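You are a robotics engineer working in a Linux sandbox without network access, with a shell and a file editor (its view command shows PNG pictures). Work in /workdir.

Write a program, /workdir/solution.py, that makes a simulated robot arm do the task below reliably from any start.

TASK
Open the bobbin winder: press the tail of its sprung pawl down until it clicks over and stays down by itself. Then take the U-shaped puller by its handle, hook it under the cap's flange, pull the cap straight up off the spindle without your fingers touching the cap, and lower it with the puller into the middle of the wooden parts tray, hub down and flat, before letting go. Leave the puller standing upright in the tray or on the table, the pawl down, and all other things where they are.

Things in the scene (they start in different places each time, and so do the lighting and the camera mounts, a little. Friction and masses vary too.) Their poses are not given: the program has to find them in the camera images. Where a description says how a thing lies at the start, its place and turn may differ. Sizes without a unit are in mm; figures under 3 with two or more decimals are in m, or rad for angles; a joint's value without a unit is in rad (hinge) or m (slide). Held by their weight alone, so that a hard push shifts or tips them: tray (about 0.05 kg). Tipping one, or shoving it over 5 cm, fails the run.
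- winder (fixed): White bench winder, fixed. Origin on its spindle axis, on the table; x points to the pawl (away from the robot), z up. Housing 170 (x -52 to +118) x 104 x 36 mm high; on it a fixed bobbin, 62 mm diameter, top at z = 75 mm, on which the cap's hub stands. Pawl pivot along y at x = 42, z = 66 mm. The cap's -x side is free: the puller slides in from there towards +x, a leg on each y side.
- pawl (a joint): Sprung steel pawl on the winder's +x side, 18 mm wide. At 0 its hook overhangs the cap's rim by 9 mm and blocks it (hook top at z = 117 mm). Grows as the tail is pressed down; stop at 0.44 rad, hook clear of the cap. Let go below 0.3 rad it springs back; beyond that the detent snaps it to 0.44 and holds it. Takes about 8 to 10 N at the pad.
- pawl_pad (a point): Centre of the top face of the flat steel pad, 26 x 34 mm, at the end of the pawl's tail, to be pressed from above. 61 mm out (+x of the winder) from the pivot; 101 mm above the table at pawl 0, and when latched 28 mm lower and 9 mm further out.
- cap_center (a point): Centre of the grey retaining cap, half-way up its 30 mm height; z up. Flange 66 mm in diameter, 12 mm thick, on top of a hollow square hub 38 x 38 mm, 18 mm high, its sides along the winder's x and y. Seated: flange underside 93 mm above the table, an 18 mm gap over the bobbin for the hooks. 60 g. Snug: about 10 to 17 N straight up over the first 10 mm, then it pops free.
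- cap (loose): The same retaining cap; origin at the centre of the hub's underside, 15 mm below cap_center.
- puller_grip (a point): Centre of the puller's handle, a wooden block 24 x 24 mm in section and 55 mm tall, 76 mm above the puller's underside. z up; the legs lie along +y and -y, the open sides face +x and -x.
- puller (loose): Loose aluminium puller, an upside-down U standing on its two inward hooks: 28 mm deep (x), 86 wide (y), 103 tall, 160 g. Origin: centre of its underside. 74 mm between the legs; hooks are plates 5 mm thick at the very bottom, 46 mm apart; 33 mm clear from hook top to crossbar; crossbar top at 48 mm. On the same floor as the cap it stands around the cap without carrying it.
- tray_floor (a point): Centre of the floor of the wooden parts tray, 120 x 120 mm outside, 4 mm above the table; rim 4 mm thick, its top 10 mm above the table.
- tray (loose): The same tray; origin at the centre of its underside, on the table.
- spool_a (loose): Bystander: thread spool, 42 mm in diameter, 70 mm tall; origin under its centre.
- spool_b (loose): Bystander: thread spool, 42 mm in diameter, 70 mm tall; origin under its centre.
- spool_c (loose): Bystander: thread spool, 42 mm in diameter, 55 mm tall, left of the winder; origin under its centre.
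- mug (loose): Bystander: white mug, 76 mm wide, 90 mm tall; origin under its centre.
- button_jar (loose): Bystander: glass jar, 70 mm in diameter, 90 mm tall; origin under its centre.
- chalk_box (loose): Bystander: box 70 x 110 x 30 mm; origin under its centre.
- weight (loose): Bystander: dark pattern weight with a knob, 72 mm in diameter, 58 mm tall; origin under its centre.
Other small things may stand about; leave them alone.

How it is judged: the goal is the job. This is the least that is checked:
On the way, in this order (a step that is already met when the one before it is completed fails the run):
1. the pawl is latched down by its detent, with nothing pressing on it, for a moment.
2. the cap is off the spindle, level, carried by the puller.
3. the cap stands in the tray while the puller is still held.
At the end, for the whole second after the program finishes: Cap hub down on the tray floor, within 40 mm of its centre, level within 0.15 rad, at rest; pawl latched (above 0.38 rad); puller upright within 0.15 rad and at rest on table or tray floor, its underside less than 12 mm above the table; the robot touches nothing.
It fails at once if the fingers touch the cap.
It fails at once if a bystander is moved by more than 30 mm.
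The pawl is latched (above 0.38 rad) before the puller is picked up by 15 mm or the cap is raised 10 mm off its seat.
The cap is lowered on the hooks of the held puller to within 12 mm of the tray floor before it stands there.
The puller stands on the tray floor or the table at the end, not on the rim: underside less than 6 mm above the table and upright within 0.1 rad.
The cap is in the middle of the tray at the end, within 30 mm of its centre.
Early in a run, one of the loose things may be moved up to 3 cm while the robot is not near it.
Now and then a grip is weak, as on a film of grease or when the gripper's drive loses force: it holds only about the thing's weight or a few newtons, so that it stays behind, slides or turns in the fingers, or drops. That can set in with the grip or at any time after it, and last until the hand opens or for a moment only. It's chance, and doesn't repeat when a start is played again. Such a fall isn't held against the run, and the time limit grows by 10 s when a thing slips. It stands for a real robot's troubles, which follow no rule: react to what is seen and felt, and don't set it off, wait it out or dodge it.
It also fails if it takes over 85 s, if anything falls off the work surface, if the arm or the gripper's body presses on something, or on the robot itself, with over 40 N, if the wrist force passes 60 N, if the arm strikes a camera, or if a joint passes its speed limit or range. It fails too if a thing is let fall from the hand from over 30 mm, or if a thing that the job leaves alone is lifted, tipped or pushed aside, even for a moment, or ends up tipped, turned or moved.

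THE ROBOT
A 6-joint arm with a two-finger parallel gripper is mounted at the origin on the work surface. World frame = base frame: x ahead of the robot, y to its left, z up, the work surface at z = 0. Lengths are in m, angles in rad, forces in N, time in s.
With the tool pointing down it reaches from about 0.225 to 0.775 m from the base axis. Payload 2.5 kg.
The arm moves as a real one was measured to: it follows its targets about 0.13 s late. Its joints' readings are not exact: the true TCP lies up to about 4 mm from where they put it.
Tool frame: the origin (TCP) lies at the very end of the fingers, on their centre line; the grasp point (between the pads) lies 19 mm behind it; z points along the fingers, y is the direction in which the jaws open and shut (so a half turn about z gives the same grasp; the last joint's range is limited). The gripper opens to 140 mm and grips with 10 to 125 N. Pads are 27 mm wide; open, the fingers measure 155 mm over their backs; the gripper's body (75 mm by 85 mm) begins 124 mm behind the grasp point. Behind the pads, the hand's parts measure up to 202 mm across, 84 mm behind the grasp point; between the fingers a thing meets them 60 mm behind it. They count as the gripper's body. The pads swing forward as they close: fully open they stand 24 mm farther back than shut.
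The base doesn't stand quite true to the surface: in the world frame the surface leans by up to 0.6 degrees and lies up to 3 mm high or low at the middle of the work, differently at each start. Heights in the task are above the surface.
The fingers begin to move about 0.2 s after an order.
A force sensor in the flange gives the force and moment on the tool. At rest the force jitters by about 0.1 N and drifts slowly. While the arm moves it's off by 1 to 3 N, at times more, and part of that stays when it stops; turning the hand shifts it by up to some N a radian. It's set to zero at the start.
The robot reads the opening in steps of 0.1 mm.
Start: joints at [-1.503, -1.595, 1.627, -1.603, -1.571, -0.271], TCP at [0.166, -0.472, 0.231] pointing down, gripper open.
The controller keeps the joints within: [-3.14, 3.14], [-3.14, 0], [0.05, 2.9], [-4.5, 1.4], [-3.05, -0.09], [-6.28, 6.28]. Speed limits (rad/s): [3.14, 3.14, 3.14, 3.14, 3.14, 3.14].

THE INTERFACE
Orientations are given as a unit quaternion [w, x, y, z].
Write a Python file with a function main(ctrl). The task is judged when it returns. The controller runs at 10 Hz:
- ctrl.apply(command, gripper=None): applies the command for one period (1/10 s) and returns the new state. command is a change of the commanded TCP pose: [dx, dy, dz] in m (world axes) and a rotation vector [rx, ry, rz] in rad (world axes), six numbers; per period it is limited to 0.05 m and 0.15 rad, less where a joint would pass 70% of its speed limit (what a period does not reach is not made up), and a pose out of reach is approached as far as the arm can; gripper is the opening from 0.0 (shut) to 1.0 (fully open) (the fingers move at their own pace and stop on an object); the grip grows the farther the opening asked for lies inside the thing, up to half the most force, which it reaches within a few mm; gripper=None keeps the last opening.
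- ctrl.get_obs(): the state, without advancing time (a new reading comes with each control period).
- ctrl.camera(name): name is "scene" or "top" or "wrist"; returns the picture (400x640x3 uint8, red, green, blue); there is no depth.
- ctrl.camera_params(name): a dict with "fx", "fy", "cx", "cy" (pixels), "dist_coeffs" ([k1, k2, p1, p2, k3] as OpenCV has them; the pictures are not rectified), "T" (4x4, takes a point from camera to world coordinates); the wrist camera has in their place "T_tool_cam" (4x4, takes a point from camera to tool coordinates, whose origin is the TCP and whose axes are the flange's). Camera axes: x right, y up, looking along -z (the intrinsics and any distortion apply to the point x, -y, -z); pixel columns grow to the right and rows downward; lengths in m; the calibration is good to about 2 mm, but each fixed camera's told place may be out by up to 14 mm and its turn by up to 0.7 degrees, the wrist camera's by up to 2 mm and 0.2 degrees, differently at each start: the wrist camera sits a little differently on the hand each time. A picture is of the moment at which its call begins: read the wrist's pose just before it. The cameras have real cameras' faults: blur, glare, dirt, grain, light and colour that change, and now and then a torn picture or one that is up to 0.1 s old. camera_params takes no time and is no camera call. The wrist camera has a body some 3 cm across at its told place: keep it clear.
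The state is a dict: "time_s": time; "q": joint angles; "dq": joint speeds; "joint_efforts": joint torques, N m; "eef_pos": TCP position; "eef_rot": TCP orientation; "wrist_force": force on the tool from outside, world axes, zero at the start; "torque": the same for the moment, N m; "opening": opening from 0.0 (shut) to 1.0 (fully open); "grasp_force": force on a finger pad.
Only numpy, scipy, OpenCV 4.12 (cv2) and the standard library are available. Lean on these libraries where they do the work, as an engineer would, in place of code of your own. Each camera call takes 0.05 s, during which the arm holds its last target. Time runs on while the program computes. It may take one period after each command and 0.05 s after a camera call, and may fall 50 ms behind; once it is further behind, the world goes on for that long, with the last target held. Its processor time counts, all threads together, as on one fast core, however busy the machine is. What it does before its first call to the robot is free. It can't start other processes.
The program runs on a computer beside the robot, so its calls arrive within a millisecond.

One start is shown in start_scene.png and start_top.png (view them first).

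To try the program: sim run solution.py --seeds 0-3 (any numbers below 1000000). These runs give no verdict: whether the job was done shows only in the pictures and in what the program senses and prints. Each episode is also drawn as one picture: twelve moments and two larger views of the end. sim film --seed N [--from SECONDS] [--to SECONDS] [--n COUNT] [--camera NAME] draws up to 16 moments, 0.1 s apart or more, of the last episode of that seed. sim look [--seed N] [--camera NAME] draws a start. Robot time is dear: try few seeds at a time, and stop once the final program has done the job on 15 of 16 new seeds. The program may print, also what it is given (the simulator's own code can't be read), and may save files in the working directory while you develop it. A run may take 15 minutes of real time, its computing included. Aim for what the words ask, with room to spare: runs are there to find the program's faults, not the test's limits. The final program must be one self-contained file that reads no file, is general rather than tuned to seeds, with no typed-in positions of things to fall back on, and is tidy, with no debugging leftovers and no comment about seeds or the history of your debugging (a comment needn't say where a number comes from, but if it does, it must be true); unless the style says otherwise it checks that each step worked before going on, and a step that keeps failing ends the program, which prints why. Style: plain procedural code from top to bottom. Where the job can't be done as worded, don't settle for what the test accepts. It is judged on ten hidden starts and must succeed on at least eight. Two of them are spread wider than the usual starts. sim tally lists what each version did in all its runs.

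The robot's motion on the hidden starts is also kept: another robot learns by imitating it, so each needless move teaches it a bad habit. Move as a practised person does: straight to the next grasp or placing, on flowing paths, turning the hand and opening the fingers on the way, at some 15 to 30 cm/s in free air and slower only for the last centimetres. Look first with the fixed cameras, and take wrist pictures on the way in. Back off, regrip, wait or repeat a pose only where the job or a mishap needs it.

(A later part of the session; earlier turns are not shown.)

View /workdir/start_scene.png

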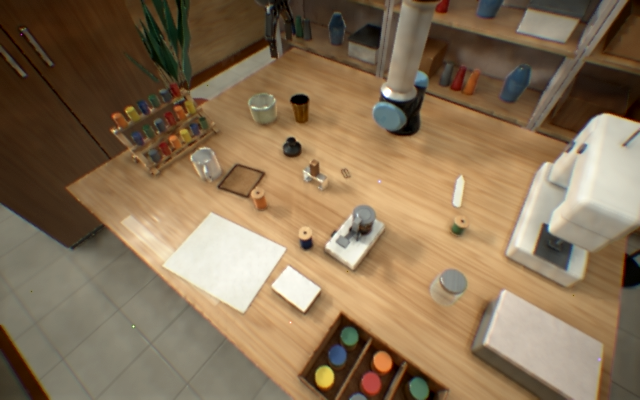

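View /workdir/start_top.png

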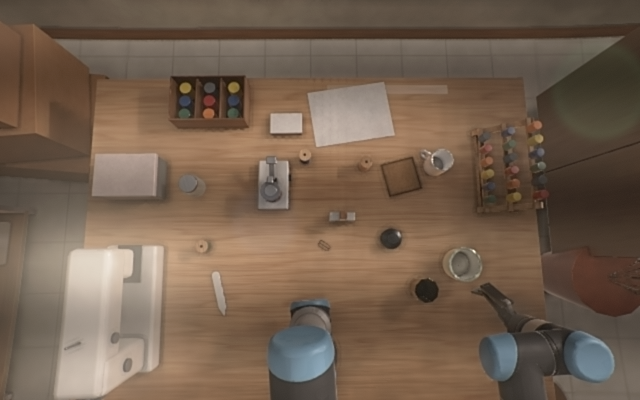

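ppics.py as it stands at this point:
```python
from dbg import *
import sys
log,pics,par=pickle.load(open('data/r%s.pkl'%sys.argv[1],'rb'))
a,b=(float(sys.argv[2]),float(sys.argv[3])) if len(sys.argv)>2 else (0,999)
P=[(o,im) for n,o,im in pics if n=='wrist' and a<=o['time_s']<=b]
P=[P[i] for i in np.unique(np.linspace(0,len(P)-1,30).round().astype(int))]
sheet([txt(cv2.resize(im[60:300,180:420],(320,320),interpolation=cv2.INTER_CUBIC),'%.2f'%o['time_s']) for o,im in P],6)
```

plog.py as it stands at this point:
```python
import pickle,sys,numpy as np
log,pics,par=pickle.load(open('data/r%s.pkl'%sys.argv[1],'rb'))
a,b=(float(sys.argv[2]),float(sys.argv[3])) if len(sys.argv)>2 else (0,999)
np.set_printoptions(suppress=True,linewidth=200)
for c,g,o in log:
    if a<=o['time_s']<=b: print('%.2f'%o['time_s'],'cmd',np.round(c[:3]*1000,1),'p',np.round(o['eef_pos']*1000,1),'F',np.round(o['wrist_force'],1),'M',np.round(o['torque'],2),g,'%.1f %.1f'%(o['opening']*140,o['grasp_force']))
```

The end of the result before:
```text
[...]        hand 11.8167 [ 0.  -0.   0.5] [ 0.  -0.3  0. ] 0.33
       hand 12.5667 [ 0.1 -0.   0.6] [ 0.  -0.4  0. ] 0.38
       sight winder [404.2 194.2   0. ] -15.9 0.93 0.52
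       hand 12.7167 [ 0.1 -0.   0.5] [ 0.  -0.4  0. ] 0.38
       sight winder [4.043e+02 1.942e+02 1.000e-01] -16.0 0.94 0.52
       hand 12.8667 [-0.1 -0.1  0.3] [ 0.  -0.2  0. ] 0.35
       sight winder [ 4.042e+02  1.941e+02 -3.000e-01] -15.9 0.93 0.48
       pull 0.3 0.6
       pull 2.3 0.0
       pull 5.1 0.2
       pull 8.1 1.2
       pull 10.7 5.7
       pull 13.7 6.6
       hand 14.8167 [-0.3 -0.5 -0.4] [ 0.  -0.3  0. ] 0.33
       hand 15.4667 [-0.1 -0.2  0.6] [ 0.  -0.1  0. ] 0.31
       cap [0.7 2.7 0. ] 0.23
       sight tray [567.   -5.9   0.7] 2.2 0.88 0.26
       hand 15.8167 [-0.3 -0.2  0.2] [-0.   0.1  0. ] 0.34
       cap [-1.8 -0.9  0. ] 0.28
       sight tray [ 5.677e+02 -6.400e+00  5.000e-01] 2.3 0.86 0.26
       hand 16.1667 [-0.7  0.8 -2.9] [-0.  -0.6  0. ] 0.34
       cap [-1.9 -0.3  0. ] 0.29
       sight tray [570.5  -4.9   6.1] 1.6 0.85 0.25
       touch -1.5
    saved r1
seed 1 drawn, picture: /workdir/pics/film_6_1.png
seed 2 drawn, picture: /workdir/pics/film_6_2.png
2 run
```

```bash
cd /workdir; python3 ppics.py 2 5 30; python3 plog.py 2 3.9 5.9;python3 plog.py 2 13.8 15.5; python3 plog.py 2 19.5 22;  python3 plog.py 1 3.7 5.5; python3 plog.py 1 13.8 15.5
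```

View /workdir/v.png

View /workdir/pics/film_6_2.png

```text
3.98 cmd [  0.   0. -11.] p [539.9 306.  130.2] F [ 0.3  6.5 -0.1] M [ 0.1  -0.05  0.1 ] 0.0 0.0 0.0
4.08 cmd [ 0.   0.  -5.3] p [540.7 307.2 119.6] F [ 1.2  6.3 -1. ] M [0.06 0.01 0.12] 0.0 0.0 0.0
4.18 cmd [ 1.6  0.5 -4.2] p [541.1 307.5 112.7] F [0.8 5.3 0.2] M [0.05 0.01 0.08] 0.0 0.0 0.0
4.28 cmd [ 1.6  0.5 -4.2] p [542.3 308.  107.8] F [0.5 6.3 0.2] M [0.05 0.   0.11] 0.0 0.0 0.0
4.38 cmd [ 1.6  0.5 -4.2] p [543.8 308.5 103.5] F [0.4 6.4 0.3] M [0.05 0.01 0.1 ] 0.0 0.0 0.0
4.48 cmd [ 1.6  0.5 -4.2] p [545.8 309.1  99.9] F [1.4 5.6 7.5] M [ 0.08 -0.11  0.08] 0.0 0.0 3.5
4.58 cmd [ 1.6  0.5 -4.2] p [547.8 309.8  96. ] F [3.8 6.5 7.4] M [ 0.41 -0.94  0.1 ] 0.0 0.0 3.1
4.68 cmd [ 0.7  0.2 -1.9] p [549.4 310.3  92.1] F [5.2 7.3 4.3] M [ 0.64 -1.45  0.1 ] 0.0 0.0 2.2
4.78 cmd [ 0.7  0.2 -1.9] p [549.9 310.5  89.1] F [2.2 6.1 1.5] M [ 0.16 -0.39  0.1 ] 0.0 -0.0 0.6
4.88 cmd [ 0.7  0.2 -1.9] p [550.2 310.6  86.6] F [1.2 5.1 0.9] M [ 0.04 -0.02  0.09] 0.0 -0.0 0.0
4.98 cmd [ 0.2  0.1 -0.6] p [550.9 310.9  84.9] F [0.6 4.5 0.7] M [0.03 0.   0.09] 0.0 -0.0 0.0
5.08 cmd [0. 0. 0.] p [551.3 310.9  84. ] F [0.7 5.9 0.5] M [ 0.03 -0.02  0.09] 0.0 -0.0 0.0
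5.18 cmd [-5.6 -1.8  7. ] p [550.5 310.7  84.5] F [1.4 6.1 0.5] M [ 0.07 -0.08  0.1 ] 0.4 -0.0 0.0
5.28 cmd [-0.1 -0.  14. ] p [547.3 309.6  90. ] F [ 0.4  5.2 -2.2] M [0.03 0.07 0.09] 0.4 -0.0 0.0
5.38 cmd [ 0.  0. 21.] p [546.  309.2 102.3] F [ 0.4  5.  -2.8] M [0.03 0.02 0.09] 0.4 22.3 0.0
5.48 cmd [ 0.   0.  19.1] p [546.  309.2 120.4] F [ 0.9  6.2 -0.3] M [0.04 0.   0.1 ] 0.4 47.3 0.0
5.63 cmd [-1.6 -5.7 15.3] p [545.8 308.5 143.1] F [ 1.7  6.9 -0.5] M [0.12 0.   0.08] 0.4 56.0 0.0
5.78 cmd [ -3.2 -11.2  11.4] p [544.1 302.9 158.9] F [ 1.6  6.6 -1.5] M [ 0.16 -0.02  0.09] 0.4 56.0 0.0
13.88 cmd [4.7 1.6 0. ] p [423.6 267.2 138.3] F [ 0.8  5.1 -1.9] M [0.04 0.02 0.09] 0.08 22.9 60.9
13.98 cmd [4.7 1.6 0. ] p [428.4 268.8 138.3] F [ 0.6  5.9 -1. ] M [0.04 0.01 0.09] 0.08 22.9 60.9
14.08 cmd [4.7 1.6 0. ] p [433.1 270.4 138.4] F [ 1.2  5.6 -1.3] M [0.04 0.   0.09] 0.08 22.9 60.9
14.18 cmd [4.7 1.6 0. ] p [437.8 272.  138.4] F [ 2.4  5.2 -1. ] M [0.05 0.02 0.1 ] 0.08 22.9 60.9
14.28 cmd [1.7 0.6 0. ] p [442.2 273.4 138.3] F [-0.3  5.6 -1.5] M [ 0.04 -0.04  0.1 ] 0.08 22.9 60.9
14.38 cmd [ 0. -0.  3.] p [444.6 274.2 138.7] F [ 0.   5.4 -2.2] M [ 0.06 -0.02  0.09] 0.08 22.9 60.9
14.48 cmd [ 0. -0.  3.] p [445.4 274.4 140.7] F [-0.1  6.  -2.9] M [0.06 0.01 0.1 ] 0.08 22.9 60.9
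14.58 cmd [ 0. -0.  3.] p [445.3 274.4 143.2] F [ 1.4  6.6 -8.5] M [ 0.13 -0.18  0.1 ] 0.08 22.9 61.0
14.68 cmd [ 0. -0.  3.] p [445.3 274.4 146. ] F [ 1.7  6.1 -8.1] M [ 0.11 -0.16  0.11] 0.08 22.9 61.0
14.78 cmd [ 0. -0.  3.] p [445.4 274.4 149. ] F [ 1.7  5.4 -8.2] M [ 0.11 -0.14  0.09] 0.08 22.9 61.0
14.88 cmd [ 0. -0.  3.] p [445.4 274.4 152. ] F [ 1.5  6.2 -8. ] M [ 0.11 -0.15  0.09] 0.08 22.9 61.0
14.98 cmd [ 0. -0.  3.] p [445.6 274.5 155.3] F [ 1.4  4.9 -2.1] M [0.04 0.   0.08] 0.08 22.9 61.5
15.13 cmd [ 0. -0. 10.] p [445.5 274.5 159.9] F [ 0.7  5.  -3.1] M [0.04 0.02 0.08] 0.08 22.9 61.5
15.23 cmd [ 0. -0. 15.] p [445.4 274.5 167.8] F [ 0.4  6.2 -4.7] M [0.05 0.04 0.1 ] 0.08 22.9 61.5
15.33 cmd [ 0.  -0.  11.5] p [445.7 274.6 180.3] F [ 1.1  4.9 -3. ] M [0.04 0.02 0.09] 0.08 22.9 61.5
15.43 cmd [ 1.4 -6.2  8.5] p [446.  273.8 192.1] F [ 0.6  5.9 -1.1] M [0.17 0.05 0.09] 0.08 22.9 61.5
19.58 cmd [ 0.  0. -4.] p [ 588.9 -377.1   71.8] F [ 1.3  4.5 -1.8] M [ 0.02 -0.01  0.07] 0.08 22.9 61.5
19.68 cmd [ 0.   0.  -1.2] p [ 588.9 -377.1   68. ] F [-0.2  4.6 -1.2] M [ 0.04 -0.    0.08] 0.08 22.9 61.5
19.78 cmd [ 0.  0. -1.] p [ 588.9 -377.    65.9] F [ 1.4  4.  -1.3] M [ 0.03 -0.    0.08] 0.08 22.9 61.5
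19.88 cmd [ 0.  0. -1.] p [ 588.9 -377.1   64.7] F [ 1.4  4.4 -1.8] M [0.04 0.   0.06] 0.08 22.9 61.5
19.98 cmd [ 0.  0. -1.] p [ 589.  -377.1   63.7] F [ 1.   5.  -1.3] M [0.03 0.   0.08] 0.08 22.9 61.5
20.08 cmd [ 0.  0. -1.] p [ 588.9 -377.1   62.6] F [ 0.6  4.8 -1.5] M [ 0.02 -0.    0.08] 0.08 22.9 61.5
20.18 cmd [ 0.  0. -1.] p [ 589.  -377.1   61.6] F [ 1.2  5.  -1.2] M [0.03 0.   0.07] 0.08 22.9 61.5
20.28 cmd [ 0.  0. -1.] p [ 589.  -377.1   60.7] F [ 1.   5.1 -1.7] M [0.04 0.01 0.08] 0.08 22.9 61.5
20.38 cmd [ 0.  0. -1.] p [ 589.  -377.1   59.7] F [ 2.   5.4 -1.5] M [ 0.03 -0.01  0.09] 0.08 22.9 61.5
20.48 cmd [ 0.  0. -1.] p [ 589.  -377.1   58.7] F [ 1.7  4.8 -2. ] M [ 0.02 -0.    0.09] 0.08 22.9 61.5
20.58 cmd [ 0.  0. -1.] p [ 588.9 -377.1   57.7] F [ 1.7  4.3 -1. ] M [ 0.03 -0.02  0.07] 0.08 22.9 61.5
20.68 cmd [ 0.  0. -1.] p [ 589.1 -377.2   56.9] F [0.  5.6 6.7] M [0.53 0.41 0.08] 0.08 22.9 62.4
20.78 cmd [0.  0.  1.3] p [ 589.3 -377.3   56.8] F [-0.4  5.2  8.3] M [0.56 0.52 0.08] 0.08 22.9 62.6
20.88 cmd [0. 0. 0.] p [ 589.2 -377.3   57. ] F [1.2 3.7 1.6] M [-0.05 -0.08  0.07] 0.4 22.9 61.9
20.98 cmd [0. 0. 0.] p [ 589.1 -377.3   56.9] F [1.5 4.  1.2] M [-0.06 -0.12  0.07] 0.4 22.9 61.8
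21.08 cmd [0. 0. 0.] p [ 589.1 -377.2   56.9] F [1.2 4.4 0.9] M [ 0.04 -0.02  0.07] 0.4 45.3 0.0
21.18 cmd [0. 0. 0.] p [ 589.1 -377.2   56.9] F [1.3 4.1 0.7] M [ 0.02 -0.02  0.07] 0.4 56.0 0.0
21.28 cmd [0. 0. 0.] p [ 589.1 -377.1   57. ] F [1.5 4.2 0.8] M [ 0.02 -0.02  0.08] 0.4 56.0 0.0
21.38 cmd [0. 0. 7.] p [ 589.  -377.1   57.7] F [ 1.3  4.1 -0.2] M [ 0.04 -0.01  0.07] 0.4 56.0 0.0
21.48 cmd [ 0.  0. 14.] p [ 588.9 -377.    63.3] F [ 1.   5.3 -2. ] M [ 0.04 -0.    0.09] 0.4 56.0 0.0
21.58 cmd [ 0.  0. 20.] p [ 588.9 -377.1   75.3] F [ 1.1  4.6 -1.6] M [0.04 0.   0.09] 0.4 56.0 0.0
21.68 cmd [ 0.  0. 20.] p [ 589.1 -377.2   92.9] F [2.5 5.1 0.1] M [ 0.04 -0.    0.09] 0.4 56.0 0.0
21.78 cmd [ 0.   0.  15.4] p [ 589.3 -377.4  112. ] F [ 1.9  5.5 -0.1] M [0.02 0.   0.11] 0.4 56.0 0.0
21.88 cmd [0.  0.  9.8] p [ 589.3 -377.4  128.2] F [0.6 4.4 0.4] M [0.03 0.   0.09] 0.4 56.0 0.0
21.98 cmd [0.  0.  3.7] p [ 589.3 -377.4  139.3] F [ 1.   4.3 -0.2] M [0.03 0.02 0.08] 0.4 56.0 0.0
3.77 cmd [ 0.   0.  -5.3] p [499.8 166.9 118.4] F [-0.7  1.8  0.1] M [ 0.01  0.   -0.01] 0.0 0.0 0.0
3.87 cmd [ 1.6 -0.5 -4.2] p [500.1 167.1 111.4] F [-0.1  0.8  0.8] M [0.   0.03 0.  ] 0.0 0.0 0.0
3.97 cmd [ 1.6 -0.5 -4.2] p [501.5 166.8 106.6] F [0.3 1.  0.1] M [ 0.01  0.01 -0.  ] 0.0 0.0 0.0
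4.07 cmd [ 1.6 -0.5 -4.2] p [503.2 166.4 102.5] F [ 0.7 -0.1  7.4] M [-0.24  0.28  0.01] 0.0 -0.0 3.6
4.17 cmd [ 1.6 -0.5 -4.2] p [505.3 165.8  98.7] F [ 0.4 -0.4  7.8] M [-0.49 -0.71 -0.01] 0.0 -0.0 3.5
4.27 cmd [ 1.6 -0.5 -4.2] p [507.2 165.2  94.6] F [ 5.3 -0.7  5.8] M [-0.55 -1.39  0.01] 0.0 -0.0 2.8
4.37 cmd [ 0.7 -0.2 -1.9] p [508.3 164.9  90.4] F [1.8 0.6 2.3] M [-0.14 -0.56  0.  ] 0.0 -0.0 0.9
4.47 cmd [ 0.7 -0.2 -1.9] p [508.7 164.7  87.4] F [0.1 2.  0.6] M [-0.01  0.01  0.  ] 0.0 -0.0 0.0
4.57 cmd [ 0.7 -0.2 -1.9] p [509.5 164.6  85.3] F [0.5 1.6 1.1] M [-0.01  0.02  0.  ] 0.0 -0.0 0.0
4.67 cmd [ 0.2 -0.1 -0.6] p [510.1 164.4  83.6] F [0.3 1.  0.7] M [-0.01  0.   -0.01] 0.0 -0.0 0.0
4.77 cmd [0. 0. 0.] p [510.5 164.3  82.7] F [0.6 1.1 0.2] M [ 0.   -0.    0.01] 0.0 -0.0 0.0
4.87 cmd [-5.6  1.6  7. ] p [509.7 164.4  83.2] F [ 1.3  0.7 -0.6] M [-0.03 -0.08  0.02] 0.4 -0.0 0.0
4.97 cmd [-0.1  0.  14. ] p [506.5 165.3  88.7] F [-1.   0.6 -1.6] M [0.03 0.07 0.  ] 0.4 -0.0 0.0
5.07 cmd [ 0.  0. 21.] p [505.2 165.7 101. ] F [-0.2  0.8 -2.2] M [0.03 0.02 0.  ] 0.4 22.3 0.0
5.17 cmd [ 0.   0.  19.1] p [505.2 165.9 119. ] F [-0.5  0.5 -1.5] M [ 0.03  0.01 -0.  ] 0.4 47.3 0.0
5.32 cmd [ 1.5 -5.7 15.3] p [505.4 165.1 141.8] F [ 0.1  1.9 -2.2] M [ 0.09  0.04 -0.  ] 0.4 56.0 0.0
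5.47 cmd [  2.9 -11.4  11.4] p [506.7 159.5 157.6] F [-0.5  1.1 -1. ] M [ 0.13  0.04 -0.  ] 0.4 56.0 0.0
13.82 cmd [ 4.8 -1.4  0. ] p [386.5 199.6 139.1] F [-0.1  0.5 -2. ] M [ 0.01 -0.01 -0.01] 0.08 22.7 60.9
13.92 cmd [ 4.8 -1.4  0. ] p [391.3 198.2 139.1] F [ 0.4  1.1 -2.3] M [ 0.04  0.01 -0.  ] 0.08 22.7 60.9
14.02 cmd [ 4.8 -1.4  0. ] p [396.1 196.9 139.1] F [-1.2 -0.1 -2.7] M [ 0.02 -0.01 -0.02] 0.08 22.7 60.9
14.12 cmd [ 2.3 -0.7  0. ] p [400.6 195.6 139.1] F [ 0.4  1.3 -2.3] M [ 0.   -0.06 -0.02] 0.08 22.7 60.9
14.22 cmd [ 0. -0.  3.] p [403.3 194.8 139.5] F [ 0.1  1.3 -2.9] M [-0.   -0.06  0.  ] 0.08 22.7 60.9
14.32 cmd [ 0. -0.  3.] p [404.2 194.5 141.5] F [ 0.3  2.2 -2.3] M [ 0.   -0.02 -0.02] 0.08 22.7 60.9
14.42 cmd [ 0. -0.  3.] p [404.4 194.5 144.3] F [ 0.6  1.  -2.5] M [ 0.03  0.01 -0.01] 0.08 22.7 60.9
14.52 cmd [ 0. -0.  3.] p [404.5 194.4 147.3] F [ 0.2  0.8 -3.5] M [ 0.01 -0.01 -0.01] 0.08 22.7 60.9
14.62 cmd [ 0. -0.  3.] p [404.2 194.5 149.9] F [ 0.7  1.8 -7.9] M [ 0.07 -0.21  0.  ] 0.08 22.7 61.0
14.72 cmd [ 0. -0.  3.] p [404.3 194.4 152.9] F [ 1.2  0.9 -8.8] M [ 0.01 -0.18  0.  ] 0.08 22.7 61.0
14.82 cmd [ 0. -0.  3.] p [404.2 194.4 155.9] F [-0.4  0.4 -8.4] M [-0.01 -0.15 -0.01] 0.08 22.7 61.0
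14.97 cmd [ 0. -0. 10.] p [404.4 194.4 160.7] F [-0.3  1.1 -3.1] M [-0.01 -0.1   0.01] 0.08 22.7 61.5
15.07 cmd [ 0. -0. 15.] p [404.3 194.4 168.6] F [-0.7  1.5 -3.4] M [ 0.03  0.01 -0.01] 0.08 22.7 61.5
15.17 cmd [ 0.  -0.  11.5] p [404.6 194.4 181.1] F [-1.   1.3 -3.3] M [ 0.04 -0.02 -0.  ] 0.08 22.7 61.5
15.27 cmd [ 4.  -4.9  8.5] p [405.2 193.9 192.9] F [-1.7  1.2 -3.2] M [ 0.14  0.08 -0.01] 0.08 22.7 61.5
15.37 cmd [ 8.  -9.7  5.3] p [408.5 189.9 202.1] F [-0.9  3.  -1.6] M [0.15 0.11 0.01] 0.08 22.7 61.5
15.47 cmd [ 11.8 -14.4   1.9] p [415.5 181.5 208.2] F [-1.4  1.9 -0.9] M [ 0.14  0.13 -0.01] 0.08 22.7 61.5
```

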